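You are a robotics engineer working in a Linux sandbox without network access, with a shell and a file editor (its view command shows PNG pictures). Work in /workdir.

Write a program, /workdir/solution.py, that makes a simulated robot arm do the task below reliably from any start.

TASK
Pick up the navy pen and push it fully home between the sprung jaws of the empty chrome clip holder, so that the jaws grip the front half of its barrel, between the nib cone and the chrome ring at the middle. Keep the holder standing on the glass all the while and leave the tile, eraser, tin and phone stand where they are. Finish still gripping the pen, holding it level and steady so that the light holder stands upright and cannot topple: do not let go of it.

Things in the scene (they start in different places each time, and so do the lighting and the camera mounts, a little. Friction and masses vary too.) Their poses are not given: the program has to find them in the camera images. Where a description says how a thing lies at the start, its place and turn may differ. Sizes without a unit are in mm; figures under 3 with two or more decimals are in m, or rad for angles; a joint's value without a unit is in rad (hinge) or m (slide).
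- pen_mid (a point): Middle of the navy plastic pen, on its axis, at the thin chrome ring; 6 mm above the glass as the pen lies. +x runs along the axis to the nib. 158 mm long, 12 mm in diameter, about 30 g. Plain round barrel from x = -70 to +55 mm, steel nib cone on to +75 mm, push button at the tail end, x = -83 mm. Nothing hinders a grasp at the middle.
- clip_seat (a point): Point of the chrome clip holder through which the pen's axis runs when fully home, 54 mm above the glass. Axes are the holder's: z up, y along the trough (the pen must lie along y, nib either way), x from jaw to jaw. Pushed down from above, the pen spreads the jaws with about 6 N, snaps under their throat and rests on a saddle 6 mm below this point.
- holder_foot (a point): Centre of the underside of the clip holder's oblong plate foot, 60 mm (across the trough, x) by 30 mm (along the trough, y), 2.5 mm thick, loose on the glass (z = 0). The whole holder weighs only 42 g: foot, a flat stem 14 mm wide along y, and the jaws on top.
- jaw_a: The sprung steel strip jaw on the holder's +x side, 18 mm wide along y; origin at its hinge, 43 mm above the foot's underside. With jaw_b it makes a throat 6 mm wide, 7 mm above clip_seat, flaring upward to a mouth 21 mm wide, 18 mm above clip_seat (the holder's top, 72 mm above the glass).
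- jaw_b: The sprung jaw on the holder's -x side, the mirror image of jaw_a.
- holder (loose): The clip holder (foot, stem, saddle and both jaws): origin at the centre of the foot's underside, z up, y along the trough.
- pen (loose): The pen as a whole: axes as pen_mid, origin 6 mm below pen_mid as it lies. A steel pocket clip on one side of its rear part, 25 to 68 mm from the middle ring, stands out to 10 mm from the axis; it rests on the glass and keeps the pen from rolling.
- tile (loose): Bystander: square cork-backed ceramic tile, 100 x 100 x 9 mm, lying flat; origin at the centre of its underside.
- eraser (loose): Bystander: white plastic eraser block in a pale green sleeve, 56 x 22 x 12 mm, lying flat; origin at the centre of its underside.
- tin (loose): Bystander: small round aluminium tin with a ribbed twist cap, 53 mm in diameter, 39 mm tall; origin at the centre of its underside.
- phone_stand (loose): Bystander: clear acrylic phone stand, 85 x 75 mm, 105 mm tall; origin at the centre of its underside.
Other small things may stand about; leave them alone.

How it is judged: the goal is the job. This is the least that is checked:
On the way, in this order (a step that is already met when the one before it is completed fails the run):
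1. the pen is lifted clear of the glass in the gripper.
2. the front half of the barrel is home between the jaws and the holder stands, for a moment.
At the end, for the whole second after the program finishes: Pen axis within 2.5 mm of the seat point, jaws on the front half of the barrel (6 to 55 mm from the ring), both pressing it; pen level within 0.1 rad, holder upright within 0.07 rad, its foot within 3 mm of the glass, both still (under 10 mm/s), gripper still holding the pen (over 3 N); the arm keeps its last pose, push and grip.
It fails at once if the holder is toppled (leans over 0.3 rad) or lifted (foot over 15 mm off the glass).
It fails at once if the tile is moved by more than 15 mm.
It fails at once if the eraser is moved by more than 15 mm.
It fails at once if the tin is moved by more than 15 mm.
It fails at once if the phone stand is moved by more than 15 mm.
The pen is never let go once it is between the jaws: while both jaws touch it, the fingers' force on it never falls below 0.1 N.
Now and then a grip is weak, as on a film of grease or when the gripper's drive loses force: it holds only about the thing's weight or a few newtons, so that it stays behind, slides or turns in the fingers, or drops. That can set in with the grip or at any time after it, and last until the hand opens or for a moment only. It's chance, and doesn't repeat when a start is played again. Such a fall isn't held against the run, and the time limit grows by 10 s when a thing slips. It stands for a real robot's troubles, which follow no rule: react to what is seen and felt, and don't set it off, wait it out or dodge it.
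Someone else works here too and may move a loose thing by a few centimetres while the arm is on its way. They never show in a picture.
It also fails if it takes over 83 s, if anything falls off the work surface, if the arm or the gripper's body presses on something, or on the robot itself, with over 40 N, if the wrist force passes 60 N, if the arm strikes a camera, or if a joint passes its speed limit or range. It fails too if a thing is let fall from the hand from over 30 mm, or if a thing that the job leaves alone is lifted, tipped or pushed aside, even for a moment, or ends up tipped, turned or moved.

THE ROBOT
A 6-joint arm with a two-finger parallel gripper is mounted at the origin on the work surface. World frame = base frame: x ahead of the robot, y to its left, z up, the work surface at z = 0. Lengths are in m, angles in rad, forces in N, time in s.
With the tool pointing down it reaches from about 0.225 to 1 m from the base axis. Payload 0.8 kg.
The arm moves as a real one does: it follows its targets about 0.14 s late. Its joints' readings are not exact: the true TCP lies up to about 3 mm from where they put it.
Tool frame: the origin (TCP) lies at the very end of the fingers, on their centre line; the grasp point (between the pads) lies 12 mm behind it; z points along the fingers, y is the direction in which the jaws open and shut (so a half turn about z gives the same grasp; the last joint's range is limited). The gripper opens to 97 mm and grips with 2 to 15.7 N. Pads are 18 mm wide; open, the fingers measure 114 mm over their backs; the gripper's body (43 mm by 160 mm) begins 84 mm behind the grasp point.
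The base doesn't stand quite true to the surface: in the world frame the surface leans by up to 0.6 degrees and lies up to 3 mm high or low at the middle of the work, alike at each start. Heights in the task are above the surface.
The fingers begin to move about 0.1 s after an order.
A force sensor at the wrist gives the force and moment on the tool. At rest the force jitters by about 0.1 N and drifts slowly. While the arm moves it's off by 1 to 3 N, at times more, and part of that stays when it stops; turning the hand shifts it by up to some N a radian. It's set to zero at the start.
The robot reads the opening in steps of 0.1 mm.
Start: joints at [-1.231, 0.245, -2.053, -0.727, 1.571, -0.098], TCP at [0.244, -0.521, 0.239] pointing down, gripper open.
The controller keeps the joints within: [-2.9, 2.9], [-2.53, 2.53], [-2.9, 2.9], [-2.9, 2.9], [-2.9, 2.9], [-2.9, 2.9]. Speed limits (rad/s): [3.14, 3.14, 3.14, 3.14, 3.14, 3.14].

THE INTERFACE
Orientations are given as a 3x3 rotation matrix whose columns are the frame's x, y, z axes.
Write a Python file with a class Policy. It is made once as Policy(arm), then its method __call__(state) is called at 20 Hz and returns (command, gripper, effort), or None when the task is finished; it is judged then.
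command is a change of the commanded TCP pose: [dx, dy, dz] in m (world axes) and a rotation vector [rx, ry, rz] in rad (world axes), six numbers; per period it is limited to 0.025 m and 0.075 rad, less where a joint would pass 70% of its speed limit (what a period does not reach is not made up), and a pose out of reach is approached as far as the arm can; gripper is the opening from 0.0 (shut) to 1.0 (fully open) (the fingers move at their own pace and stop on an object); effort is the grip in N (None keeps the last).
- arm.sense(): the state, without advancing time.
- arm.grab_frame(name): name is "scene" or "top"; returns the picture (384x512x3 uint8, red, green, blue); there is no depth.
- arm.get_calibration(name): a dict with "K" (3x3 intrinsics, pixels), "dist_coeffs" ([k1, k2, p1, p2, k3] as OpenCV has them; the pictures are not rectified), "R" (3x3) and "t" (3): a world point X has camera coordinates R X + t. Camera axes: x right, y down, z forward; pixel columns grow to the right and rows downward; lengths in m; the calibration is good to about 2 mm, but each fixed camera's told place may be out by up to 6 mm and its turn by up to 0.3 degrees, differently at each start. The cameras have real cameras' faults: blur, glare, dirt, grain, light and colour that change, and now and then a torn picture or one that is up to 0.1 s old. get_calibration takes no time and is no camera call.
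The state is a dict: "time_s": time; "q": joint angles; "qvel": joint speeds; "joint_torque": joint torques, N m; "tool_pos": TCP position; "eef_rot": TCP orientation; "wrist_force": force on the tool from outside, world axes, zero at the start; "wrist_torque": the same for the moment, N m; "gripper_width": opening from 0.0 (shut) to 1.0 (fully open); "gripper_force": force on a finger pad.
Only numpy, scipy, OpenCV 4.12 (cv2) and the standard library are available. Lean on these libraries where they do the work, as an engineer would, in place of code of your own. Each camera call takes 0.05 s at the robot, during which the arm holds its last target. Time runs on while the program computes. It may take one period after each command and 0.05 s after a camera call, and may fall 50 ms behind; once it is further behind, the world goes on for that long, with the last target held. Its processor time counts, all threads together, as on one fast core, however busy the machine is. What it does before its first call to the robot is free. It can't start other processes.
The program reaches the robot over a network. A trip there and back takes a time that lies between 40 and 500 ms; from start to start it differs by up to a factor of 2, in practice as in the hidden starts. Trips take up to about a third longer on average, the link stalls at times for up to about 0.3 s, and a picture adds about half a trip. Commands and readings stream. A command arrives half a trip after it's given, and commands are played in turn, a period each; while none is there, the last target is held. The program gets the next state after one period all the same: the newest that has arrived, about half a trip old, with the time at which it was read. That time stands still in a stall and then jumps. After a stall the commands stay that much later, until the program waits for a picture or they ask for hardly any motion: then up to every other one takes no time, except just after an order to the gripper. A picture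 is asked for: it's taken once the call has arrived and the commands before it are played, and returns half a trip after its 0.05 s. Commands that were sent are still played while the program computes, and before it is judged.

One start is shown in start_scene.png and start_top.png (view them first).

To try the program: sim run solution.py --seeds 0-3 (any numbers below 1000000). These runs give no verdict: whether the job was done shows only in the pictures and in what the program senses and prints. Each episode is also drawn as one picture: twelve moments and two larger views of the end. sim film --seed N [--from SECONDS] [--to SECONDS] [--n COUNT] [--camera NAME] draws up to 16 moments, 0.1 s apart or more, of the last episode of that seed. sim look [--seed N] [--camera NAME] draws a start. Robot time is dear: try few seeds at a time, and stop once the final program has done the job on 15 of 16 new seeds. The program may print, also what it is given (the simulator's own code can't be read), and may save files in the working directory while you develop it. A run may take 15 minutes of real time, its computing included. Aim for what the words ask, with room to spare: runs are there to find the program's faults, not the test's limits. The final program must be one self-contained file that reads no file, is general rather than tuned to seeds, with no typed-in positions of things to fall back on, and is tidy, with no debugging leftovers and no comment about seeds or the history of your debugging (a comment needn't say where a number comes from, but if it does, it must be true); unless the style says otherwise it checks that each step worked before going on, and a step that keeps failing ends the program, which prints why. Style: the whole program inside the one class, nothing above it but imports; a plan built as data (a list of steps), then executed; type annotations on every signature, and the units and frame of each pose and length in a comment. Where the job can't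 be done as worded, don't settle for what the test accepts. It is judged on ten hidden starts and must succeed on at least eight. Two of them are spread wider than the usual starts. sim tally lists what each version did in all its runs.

View /workdir/start_scene.png

View /workdir/start_top.png

```bash
cd /workdir; ls -la; sim --help; sim run --help; sim look --help; sim film --help; nproc; python3 -c "import cv2,scipy,numpy;print(cv2.__version__,scipy.__version__,numpy.__version__)"
```

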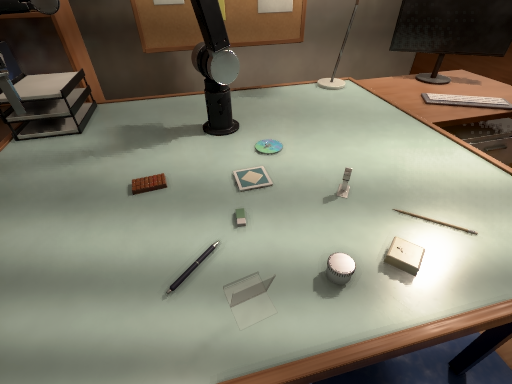

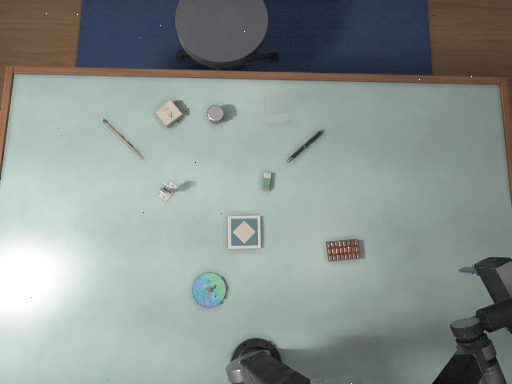

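```text
total 472
drwxr-xr-x  3 agent agent   4096 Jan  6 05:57 .
drwxr-xr-x 23 root  root    4096 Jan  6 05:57 ..
drwxr-xr-x  2 agent agent   4096 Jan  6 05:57 pics
-rw-r--r--  1 agent agent 191234 Jan  1  1970 start_scene.png
-rw-r--r--  1 agent agent 277306 Jan  1  1970 start_top.png
usage: sim [-h] {run,look,film,tally} ...

positional arguments:
  {run,look,film,tally}

options:
  -h, --help            show this help message and exit
usage: sim run [-h] [--seeds SEEDS] [--film] program

positional arguments:
  program

options:
  -h, --help     show this help message and exit
  --seeds SEEDS
  --film
usage: sim look [-h] [--seed SEED] [--camera CAMERA]

options:
  -h, --help       show this help message and exit
  --seed SEED
  --camera CAMERA
usage: sim film [-h] [--seed SEED] [--from START] [--to STOP] [--n N]
                [--camera CAMERA]

options:
  -h, --help       show this help message and exit
  --seed SEED
  --from START
  --to STOP
  --n N
  --camera CAMERA
4
4.12.0 1.16.1 2.3.5
```

```bash
cd /workdir; ls pics; sim look --seed 1; sim look --seed 2 --camera top; sim tally; ls -la pics; python3 -c "import matplotlib" ; python3 -c "import PIL; print('pil')"; pip list 2>/dev/null
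```

```text
picture: /workdir/pics/look_1.png
picture: /workdir/pics/look_2.png
no runs yet
total 524
drwxr-xr-x 2 agent agent   4096 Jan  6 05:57 .
drwxr-xr-x 3 agent agent   4096 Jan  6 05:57 ..
-rw-r--r-- 1 agent agent 182327 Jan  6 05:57 look_1.png
-rw-r--r-- 1 agent agent 341075 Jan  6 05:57 look_2.png
pil
Traceback (most recent call last):
  File "<string>", line 1, in <module>
    import matplotlib
ModuleNotFoundError: No module named 'matplotlib'
```

View /workdir/pics/look_1.png

View /workdir/pics/look_2.png

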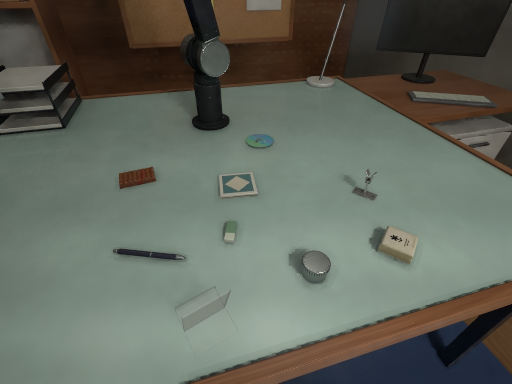

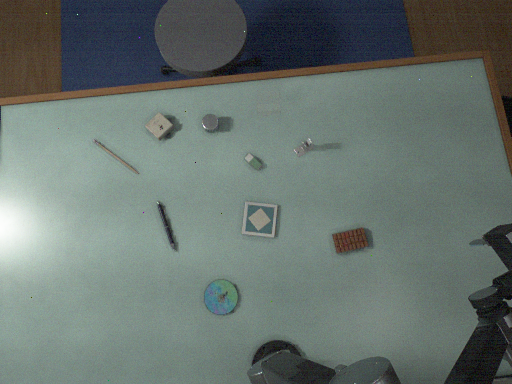

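```bash
cd /workdir; mkdir -p data dev; cat > dev/cap.py <<'E'
import numpy as np, pickle, time, os
class Policy:
    def __init__(s, arm):
        s.arm=arm
    def __call__(s, st):
        a=s.arm
        d={'cal':{n:a.get_calibration(n) for n in('scene','top')},'st':st,'scene':[],'top':[]}
        t0=a.sense()['time_s']
        for i in range(5):
            for n in('scene','top'): d[n].append(a.grab_frame(n))
        print(t0,a.sense()['time_s'], os.getcwd())
        k=len(os.listdir('/workdir/data'))
        if k==0: print(st,d['cal'])
        pickle.dump(d,open('/workdir/data/c%02d_%d.pk'%(k,time.time()*1000%1e8),'wb'))
        return None
E
time sim run dev/cap.py --seeds 0-3; ls data pics
```

```text
seed 0: ran (6.62 s)
  peaks (forces smoothed over 0.04 s; joint_speed as a share of its limit): {'wrist_N': 0.04, 'joint_speed': 0.0}
  printed:
    0.0 5.1167 /workdir
seed 1: ran (5.9 s)
  peaks (forces smoothed over 0.04 s; joint_speed as a share of its limit): {'wrist_N': 0.04, 'joint_speed': 0.0}
  printed:
    0.0 4.4667 /workdir
seed 2: ran (6.72 s)
  peaks (forces smoothed over 0.04 s; joint_speed as a share of its limit): {'wrist_N': 0.04, 'joint_speed': 0.0}
  printed:
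    0.0 5.2667 /workdir
seed 3: ran (4.77 s)
  peaks (forces smoothed over 0.04 s; joint_speed as a share of its limit): {'wrist_N': 0.03, 'joint_speed': 0.0}
  printed:
    0.0 3.375 /workdir
    {'time_s': 0.0, 'q': array([-1.23139533,  0.24579817, -2.05323843, -0.72615776,  1.57080649,
           -0.09839992]), 'qvel': array([-3.51961334e-04,  3.09797819e-04,  7.17985374e-05, -6.36405403e-04,
           -9.23834067e-05, -1.45433165e-04]), 'joint_torque': array([-6.10575863e-02, -1.37107844e+01,  7.96689308e+00, -1.48782422e+00,
            1.54858080e-03, -1.62654092e-03]), 'tool_pos': array([ 0.24358492, -0.52026339,  0.23772258]), 'eef_rot': array([[ 4.23948093e-01, -9.05686230e-01, -6.83733077e-04],
           [-9.05684119e-01, -4.23948590e-01,  1.96709769e-03],
           [-2.07144096e-03, -2.14701124e-04, -9.99997832e-01]]), 'wrist_force': array([0., 0., 0.]), 'wrist_torque': array([-0.00904998,  0.00141748,  0.00689903]), 'gripper_force': 0.0, 'gripper_width': 1.0004142502071252} {'scene': {'K': array([[269.36888889,   0.        , 255.5       ],
           [  0.        , 269.36888889, 191.5       ],
           [  0.        ,   0.        ,   1.        ]]), 'dist_coeffs': array([ 0.003 , -0.0001,  0.    ,  0.    ,  0.    ]), 'R': array([[ 0.22232006,  0.97496152, -0.00488098],
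           [ 0.63785453, -0.14923228, -0.75556027],
           [-0.73737059,  0.16486285, -0.65506095]]), 't': array([-0.13349146, -0.31836366,  1.10217407])}, 'top': {'K': array([[391.672,   0.   , 253.028],
           [  0.   , 391.672, 173.652],
           [  0.   ,   0.   ,   1.   ]]), 'dist_coeffs': array([0., 0., 0., 0., 0.]), 'R': array([[ 0.02310504, -0.9997158 , -0.00587087],
           [-0.98333295, -0.02166631, -0.18051835],
           [ 0.18033985,  0.0099439 , -0.9835541 ]]), 't': array([0.02151611, 0.54049173, 1.1269736 ])}}
4 run
data:
c00_15080350.pk
c01_15080835.pk
c02_15080905.pk
c03_15082047.pk

pics:
look_1.png
look_2.png

real	0m10.032s
user	0m0.025s
sys	0m0.014s
```

```bash
cd /workdir; sed -i 's/range(5)/range(3)/; s/if k==0: print(st,d\[.cal.\])/pass/' dev/cap.py; sim run dev/cap.py --seeds 4-19 | grep -A0 ran; ls data; cat > dev/show.py <<'E'
import pickle,glob,cv2,numpy as np
fs=sorted(glob.glob('data/c*.pk'))
for n in('top','scene'):
  for b in range(0,len(fs),12):
    ims=[]
    for i,f in enumerate(fs[b:b+12]):
        d=pickle.load(open(f,'rb')); im=np.median(d[n],0).astype(np.uint8)[:,:,::-1].copy()
        cv2.putText(im,str(b+i),(5,20),0,.7,(0,0,255),2); ims.append(im)
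        c=d['cal'][n]; print(n,np.round(-c['R'].T@c['t'],3),c['K'][0,0],c['dist_coeffs'])
    while len(ims)%4: ims.append(ims[0]*0)
    cv2.imwrite(f'pics/{n}{b}.png',np.vstack([np.hstack(ims[i:i+4]) for i in range(0,len(ims),4)]))
E
python3 dev/show.py
```

```text
seed 4: ran (4.82 s)
--
seed 5: ran (4.93 s)
--
seed 6: ran (4.03 s)
--
seed 7: ran (4.45 s)
--
seed 8: ran (3.97 s)
--
seed 9: ran (4.04 s)
--
seed 10: ran (3.38 s)
--
seed 11: ran (4.48 s)
--
seed 12: ran (4.44 s)
--
seed 13: ran (4.91 s)
--
seed 14: ran (4.27 s)
--
seed 15: ran (3.6 s)
--
seed 16: ran (4.43 s)
--
seed 17: ran (3.49 s)
--
seed 18: ran (4.29 s)
--
seed 19: ran (3.73 s)
c00_15080350.pk
c01_15080835.pk
c02_15080905.pk
c03_15082047.pk
c04_15097057.pk
c05_15097733.pk
c06_15098086.pk
c07_15098426.pk
c08_15103344.pk
c09_15104228.pk
c10_15104828.pk
c11_15105583.pk
c12_15110766.pk
c13_15111162.pk
c14_15111388.pk
c15_15111698.pk
c16_15116802.pk
c17_15117400.pk
c18_15117759.pk
c19_15118157.pk
top [0.328 0.022 1.206] 391.672 [0. 0. 0. 0. 0.]
top [0.303 0.022 1.2  ] 391.672 [0. 0. 0. 0. 0.]
top [0.315 0.039 1.205] 391.672 [0. 0. 0. 0. 0.]
top [0.321 0.011 1.179] 391.672 [0. 0. 0. 0. 0.]
top [0.34  0.008 1.193] 391.672 [0. 0. 0. 0. 0.]
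top [0.3   0.012 1.184] 391.672 [0. 0. 0. 0. 0.]
top [0.304 0.009 1.203] 391.672 [0. 0. 0. 0. 0.]
top [0.313 0.034 1.191] 391.672 [0. 0. 0. 0. 0.]
top [0.335 0.03  1.196] 391.672 [0. 0. 0. 0. 0.]
top [0.314 0.021 1.205] 391.672 [0. 0. 0. 0. 0.]
top [0.34  0.012 1.21 ] 391.672 [0. 0. 0. 0. 0.]
top [0.31  0.014 1.21 ] 391.672 [0. 0. 0. 0. 0.]
top [0.323 0.028 1.193] 391.672 [0. 0. 0. 0. 0.]
top [0.338 0.019 1.207] 391.672 [0. 0. 0. 0. 0.]
top [0.334 0.021 1.197] 391.672 [0. 0. 0. 0. 0.]
top [0.311 0.026 1.205] 391.672 [0. 0. 0. 0. 0.]
top [0.341 0.034 1.19 ] 391.672 [0. 0. 0. 0. 0.]
top [ 3.140e-01 -1.000e-03  1.202e+00] 391.672 [0. 0. 0. 0. 0.]
top [0.337 0.014 1.199] 391.672 [0. 0. 0. 0. 0.]
top [0.324 0.005 1.203] 391.672 [0. 0. 0. 0. 0.]
scene [ 1.045 -0.099  0.481] 269.36888888888893 [ 0.003  -0.0001  0.      0.      0.    ]
scene [ 1.03  -0.111  0.455] 269.36888888888893 [ 0.003  -0.0001  0.      0.      0.    ]
scene [ 1.046 -0.084  0.48 ] 269.36888888888893 [ 0.003  -0.0001  0.      0.      0.    ]
scene [ 1.027 -0.09   0.494] 269.36888888888893 [ 0.003  -0.0001  0.      0.      0.    ]
scene [ 1.029 -0.096  0.486] 269.36888888888893 [ 0.003  -0.0001  0.      0.      0.    ]
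scene [ 1.021 -0.107  0.455] 269.36888888888893 [ 0.003  -0.0001  0.      0.      0.    ]
scene [ 1.043 -0.074  0.48 ] 269.36888888888893 [ 0.003  -0.0001  0.      0.      0.    ]
scene [ 1.033 -0.102  0.48 ] 269.36888888888893 [ 0.003  -0.0001  0.      0.      0.    ]
scene [ 1.06  -0.091  0.454] 269.36888888888893 [ 0.003  -0.0001  0.      0.      0.    ]
scene [ 1.035 -0.083  0.466] 269.36888888888893 [ 0.003  -0.0001  0.      0.      0.    ]
scene [ 1.03  -0.085  0.478] 269.36888888888893 [ 0.003  -0.0001  0.      0.      0.    ]
scene [ 1.022 -0.073  0.479] 269.36888888888893 [ 0.003  -0.0001  0.      0.      0.    ]
scene [ 1.033 -0.084  0.489] 269.36888888888893 [ 0.003  -0.0001  0.      0.      0.    ]
scene [ 1.051 -0.089  0.483] 269.36888888888893 [ 0.003  -0.0001  0.      0.      0.    ]
scene [ 1.046 -0.1    0.473] 269.36888888888893 [ 0.003  -0.0001  0.      0.      0.    ]
scene [ 1.029 -0.114  0.465] 269.36888888888893 [ 0.003  -0.0001  0.      0.      0.    ]
scene [ 1.04  -0.105  0.479] 269.36888888888893 [ 0.003  -0.0001  0.      0.      0.    ]
scene [ 1.051 -0.093  0.466] 269.36888888888893 [ 0.003  -0.0001  0.      0.      0.    ]
scene [ 1.056 -0.096  0.469] 269.36888888888893 [ 0.003  -0.0001  0.      0.      0.    ]
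scene [ 1.039 -0.086  0.46 ] 269.36888888888893 [ 0.003  -0.0001  0.      0.      0.    ]
```

View /workdir/pics/top0.png

View /workdir/pics/top12.png

View /workdir/pics/scene0.png

View /workdir/pics/scene12.png

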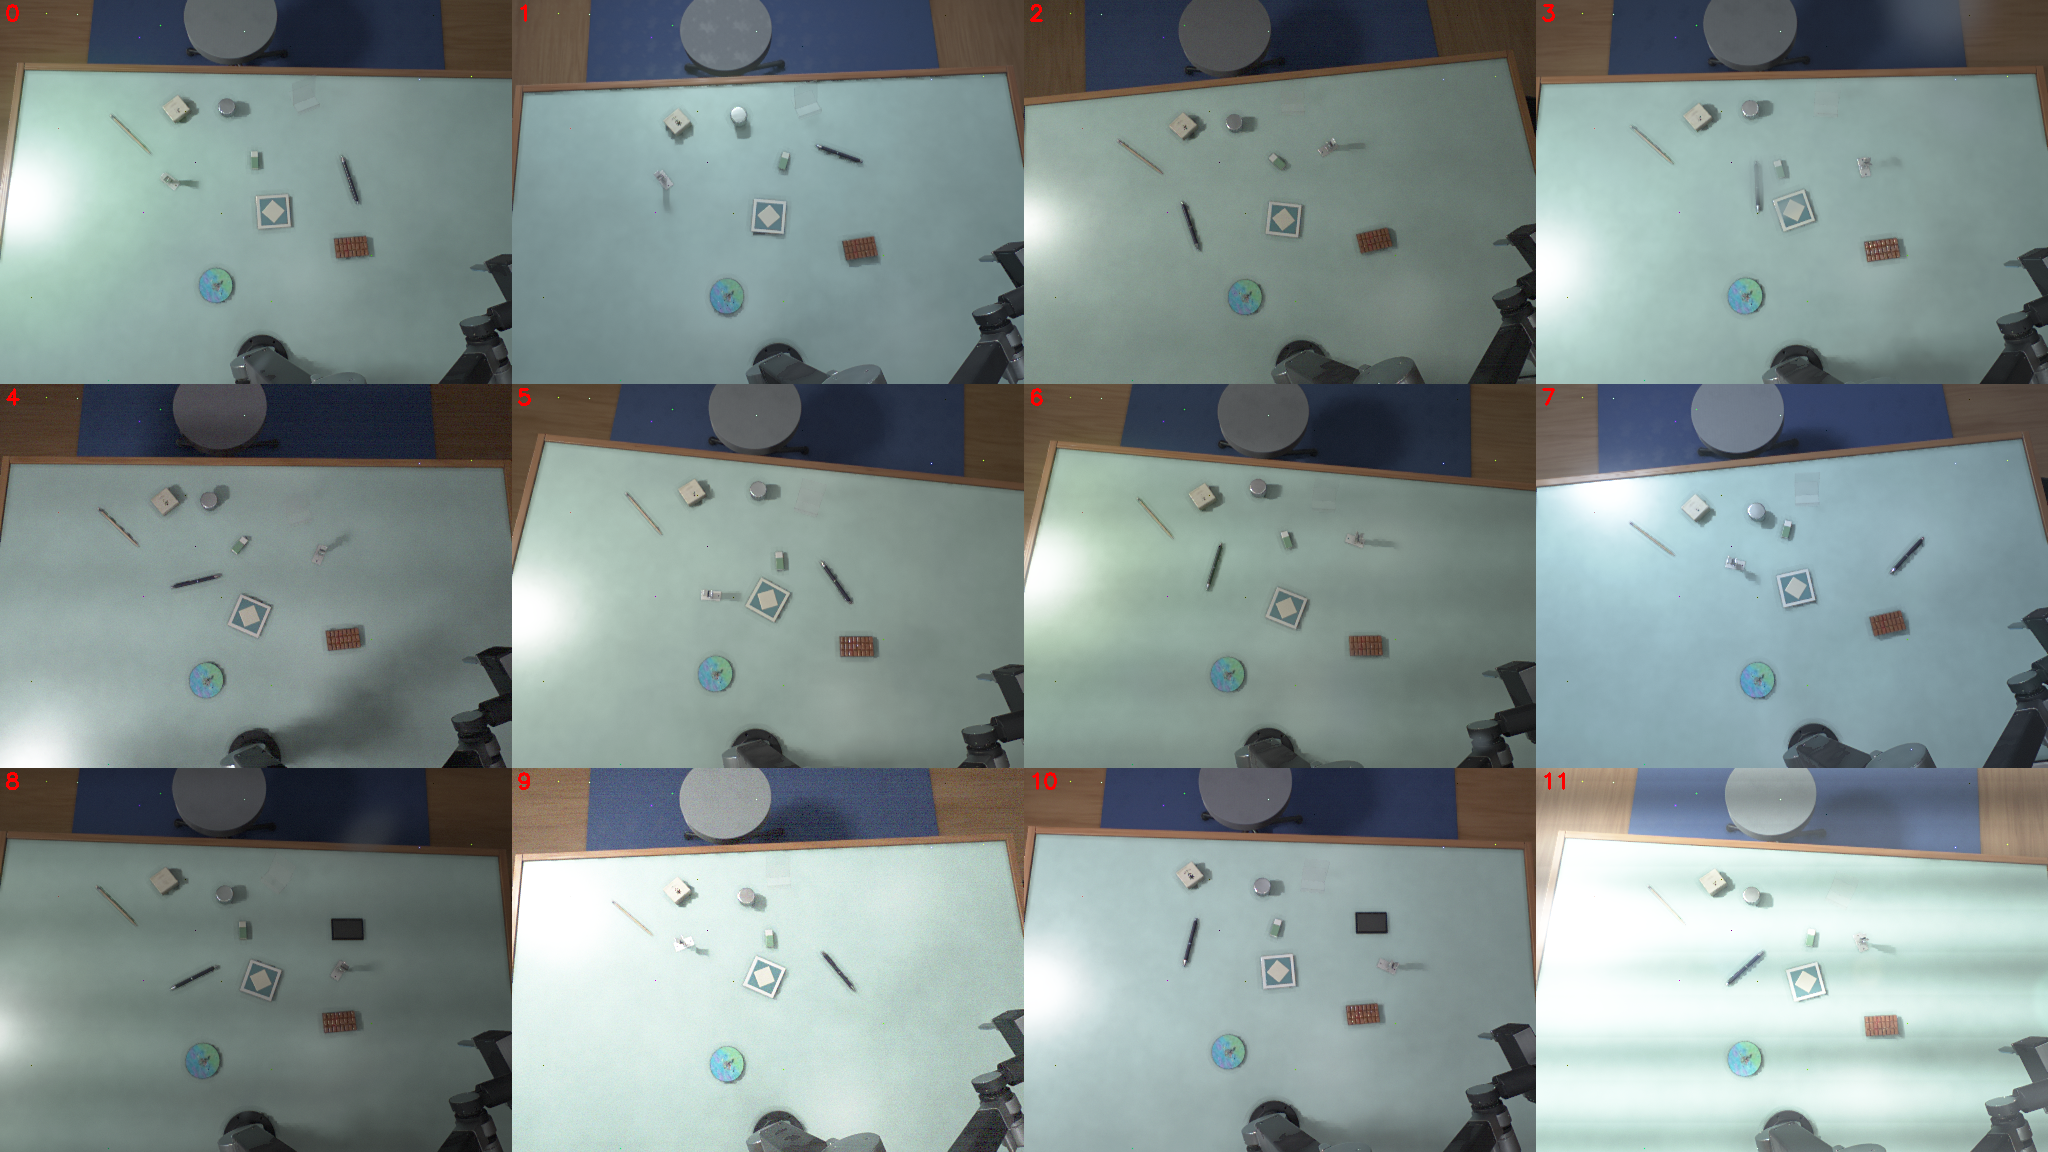

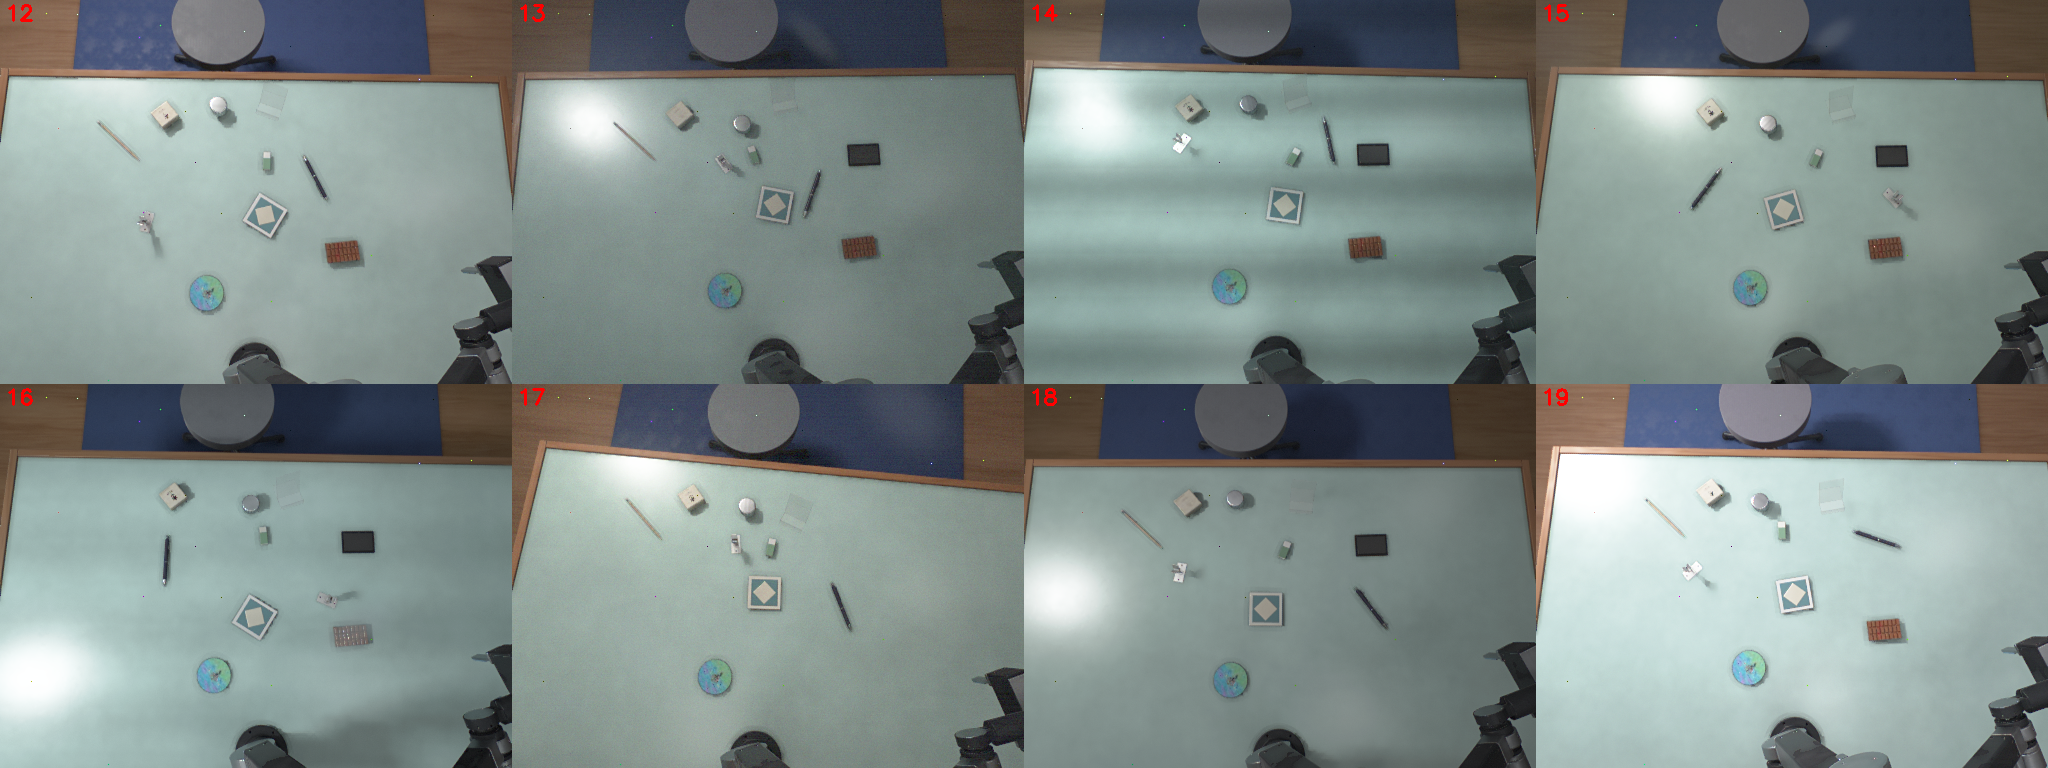

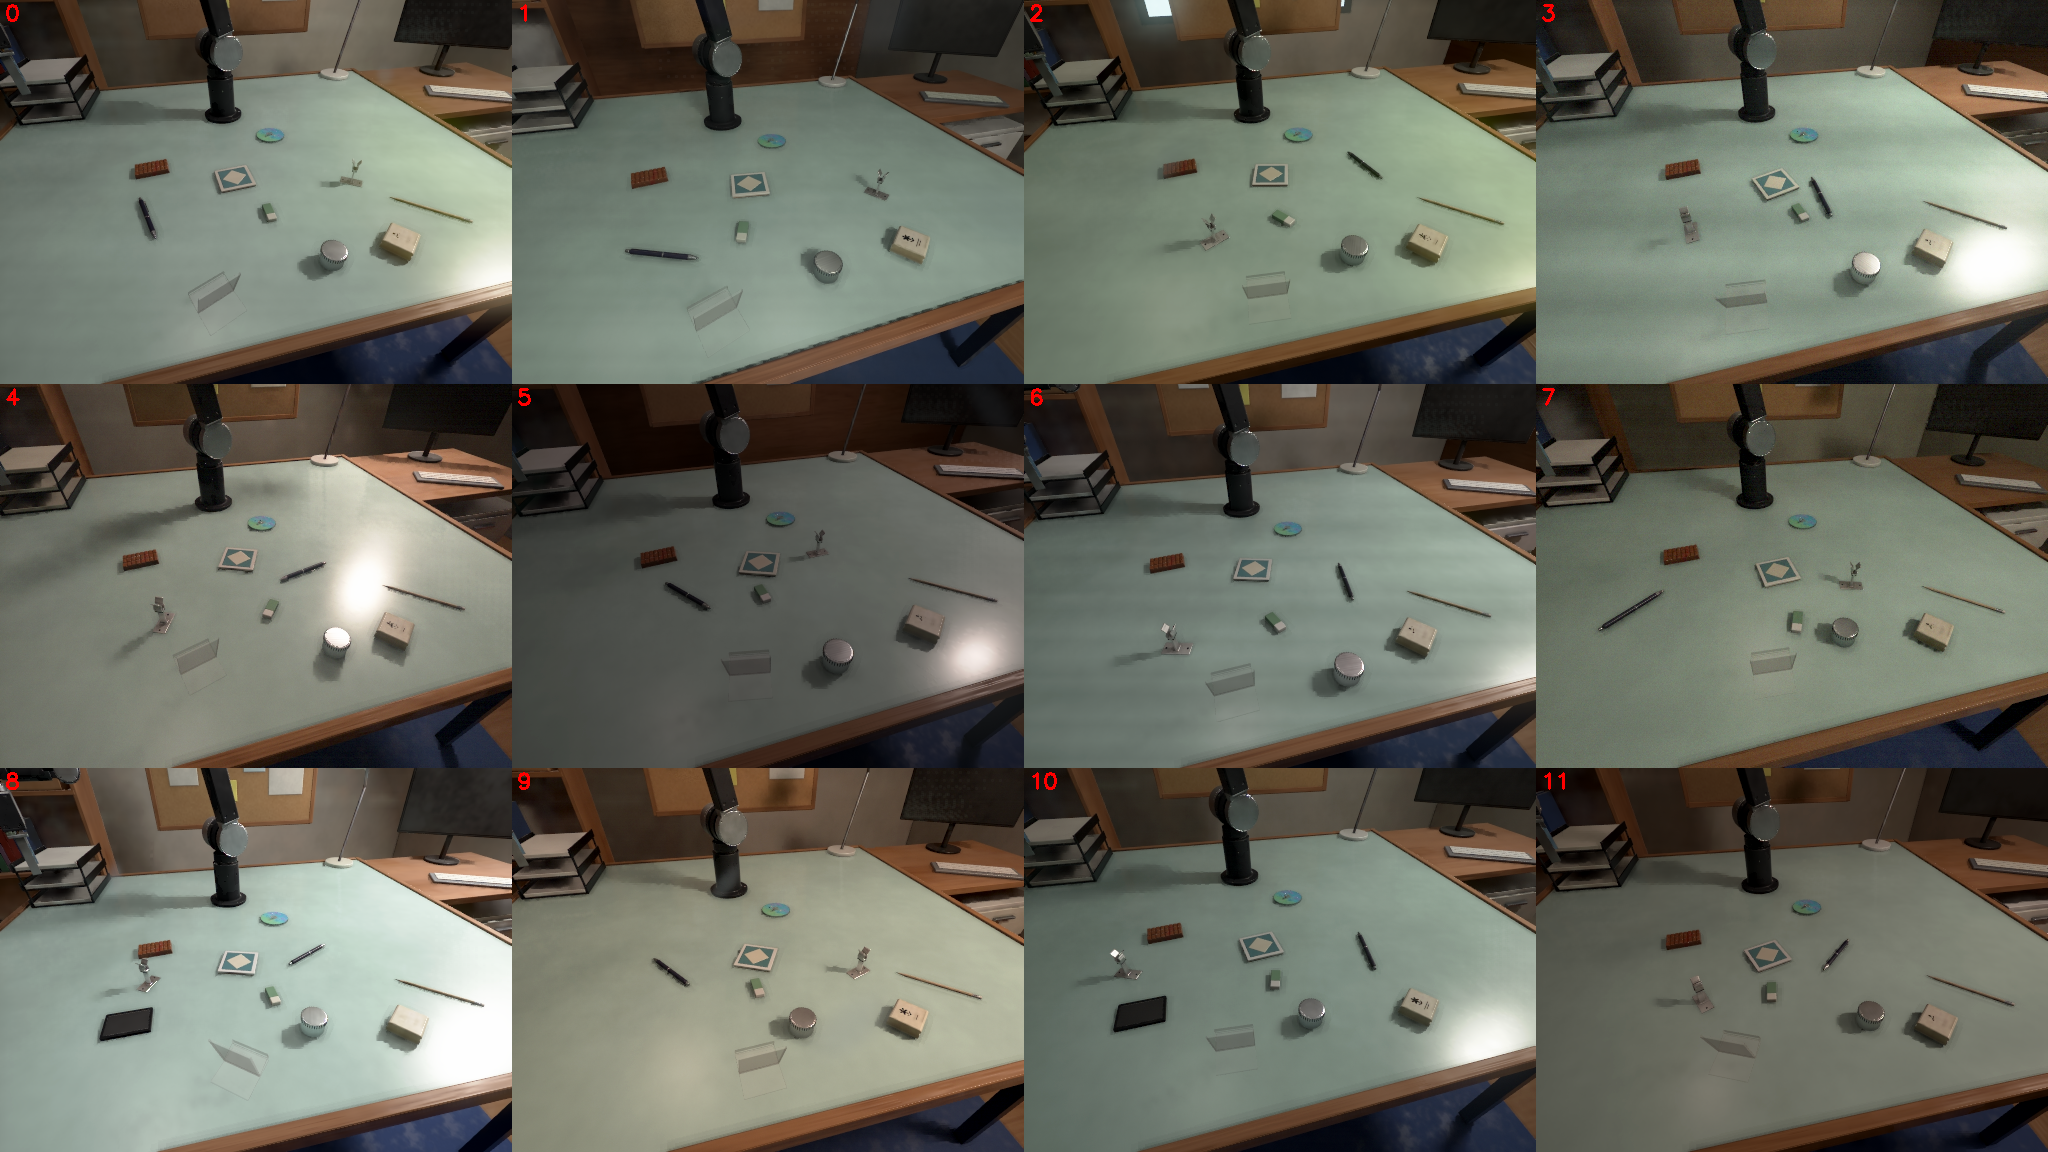

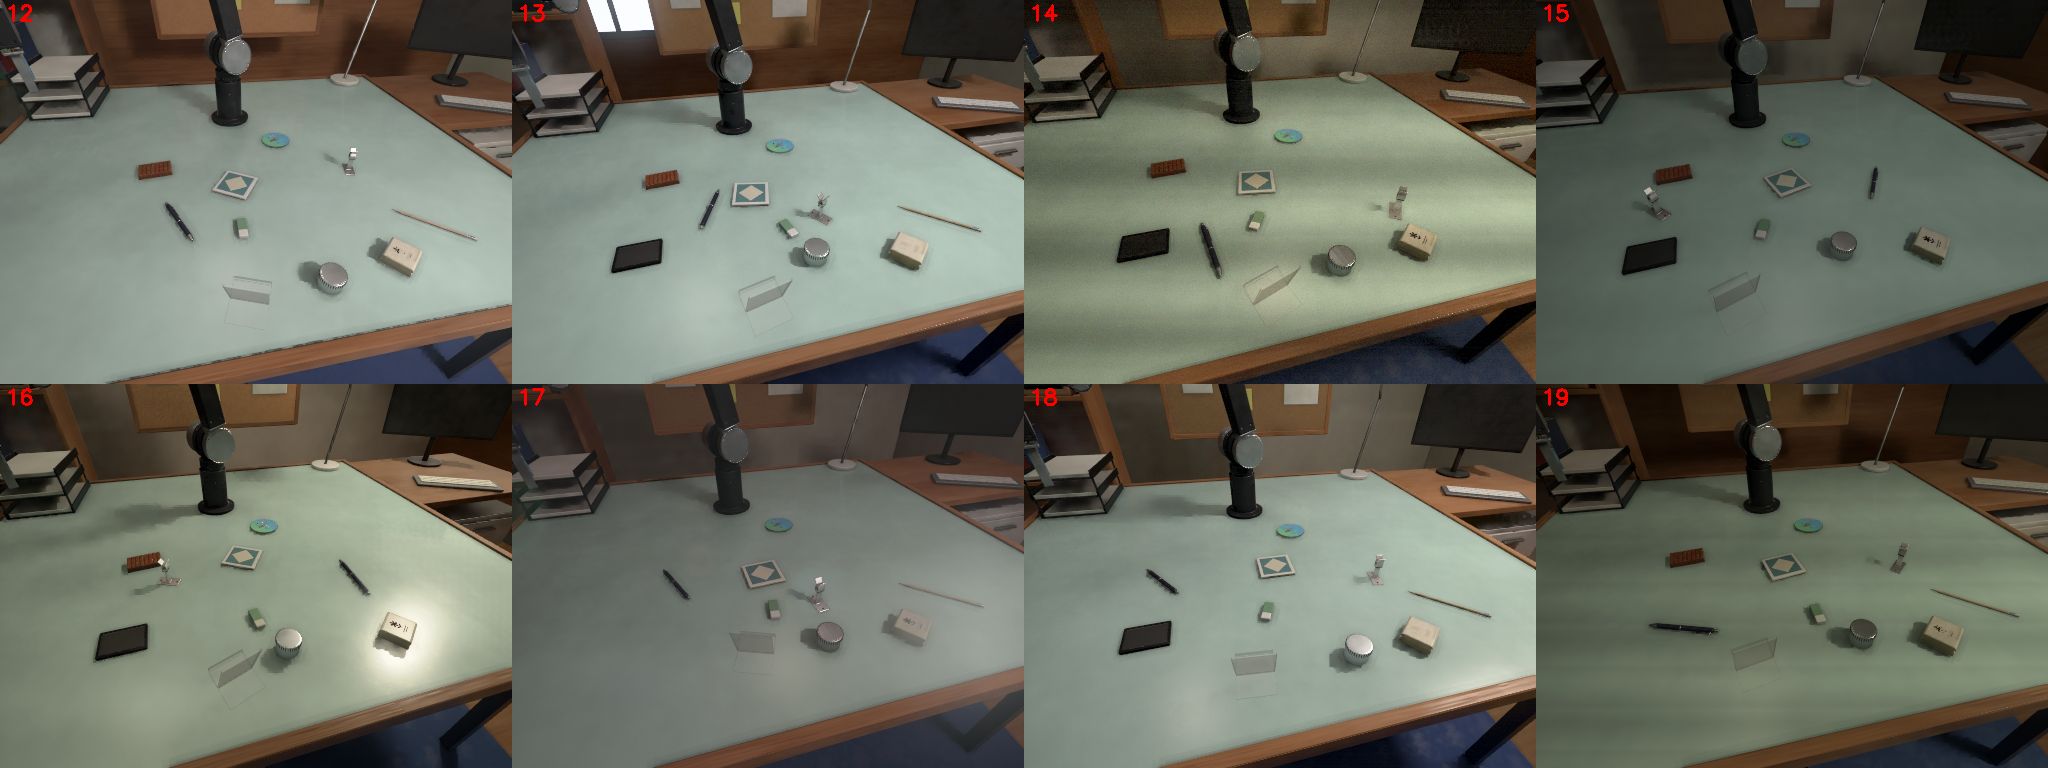

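```bash
cd /workdir; cat > dev/lab.py <<'E'
import pickle,glob,cv2,numpy as np
fs=sorted(glob.glob('/workdir/data/c*.pk'))
D=[pickle.load(open(f,'rb')) for f in fs]
HT=[(171,181),(664,179),(1327,147),(1864,166),(320,553),(711,595),(1355,540),(1735,564),(340,970),(685,944),(1388,966),(1862,943)]
HT=[(x%512,y%384) for x,y in HT]+[(x%512,y%384) for x,y in[(146,222),(723,164),(1182,143),(1893,198),(327,599),(736,544),(1180,573),(1692,571)]]
PT=[(350,180),(839,154),(1191,225),(1758,187),(197,581),(836,582),(1215,566),(1907,555),(195,977),(839,971),(1191,942),(1746,968),(315,177),(812,193),(1329,140),(1706,189),(166,560),(841,606),(1371,608),(1877,539)]
PT=[(x%512,y%384) for x,y in PT]
def proj(c,X):
    X=np.asarray(X,float)
    return cv2.projectPoints(X.reshape(-1,3),cv2.Rodrigues(c['R'])[0],c['t'],c['K'],c['dist_coeffs'])[0].reshape(X.shape[:-1]+(2,))
def back(c,uv,z):
    p=cv2.undistortPoints(np.array(uv,float).reshape(-1,1,2),c['K'],c['dist_coeffs']).reshape(2)
    d=c['R'].T@np.r_[p,1];o=-c['R'].T@c['t'];return o+d*(z-o[2])/d[2]
def crop(im,uv,r,s):
    c=cv2.getRectSubPix(im,(2*r,2*r),(float(int(uv[0]))+.5,float(int(uv[1]))+.5))
    return cv2.resize(c,None,fx=s,fy=s,interpolation=cv2.INTER_CUBIC)
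def grid(ims,n):
    ims=list(ims)
    while len(ims)%n: ims.append(ims[0]*0)
    return np.vstack([np.hstack(ims[i:i+n]) for i in range(0,len(ims),n)])
def st(c):
    c=c.astype(float);return np.clip(c*160/np.median(c),0,255).astype(np.uint8)
E
cat > dev/z.py <<'E'
from lab import *
a=[];b=[]
for d,h,p in zip(D,HT,PT):
    H=back(d['cal']['top'],h,.01);P=back(d['cal']['top'],p,.006);print(H.round(3),P.round(3))
    T=np.mean(d['top'],0).astype(np.uint8)[:,:,::-1].copy();S=np.mean(d['scene'],0).astype(np.uint8)[:,:,::-1].copy()
    a+=[st(crop(T,h,25,5)),st(crop(S,proj(d['cal']['scene'],H+[0,0,.02]),25,5))]
    b+=[st(crop(T,p,41,3)),st(crop(S,proj(d['cal']['scene'],P),41,3))]
cv2.imwrite('pics/h.png',grid(a,8));cv2.imwrite('pics/p.png',grid(b,8))
E
python3 dev/z.py
```

View /workdir/pics/h.png

View /workdir/pics/p.png

```text
[0.518 0.288 0.01 ] [ 0.534 -0.267  0.006]
[0.561 0.337 0.01 ] [ 0.619 -0.213  0.006]
[ 0.641 -0.158  0.01 ] [0.442 0.286 0.006]
[ 0.586 -0.223  0.01 ] [0.53  0.103 0.006]
[ 0.588 -0.201  0.01 ] [0.497 0.176 0.006]
[0.431 0.181 0.01 ] [ 0.514 -0.19   0.006]
[ 0.647 -0.213  0.01 ] [0.525 0.217 0.006]
[0.557 0.177 0.01 ] [ 0.527 -0.353  0.006]
[ 0.485 -0.269  0.01 ] [0.453 0.173 0.006]
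[0.581 0.265 0.01 ] [ 0.474 -0.209  0.006]
[ 0.477 -0.34   0.01 ] [0.537 0.271 0.006]
[ 0.572 -0.198  0.01 ] [0.471 0.158 0.006]
[0.414 0.331 0.01 ] [ 0.556 -0.181  0.006]
[0.594 0.152 0.01 ] [ 0.5   -0.123  0.006]
[0.634 0.31  0.01 ] [ 0.657 -0.149  0.006]
[ 0.481 -0.287  0.01 ] [0.5   0.291 0.006]
[ 0.43  -0.186  0.01 ] [0.541 0.305 0.006]
[0.61  0.121 0.01 ] [ 0.45  -0.22   0.006]
[0.528 0.308 0.01 ] [ 0.423 -0.275  0.006]
[0.495 0.331 0.01 ] [ 0.609 -0.242  0.006]
```

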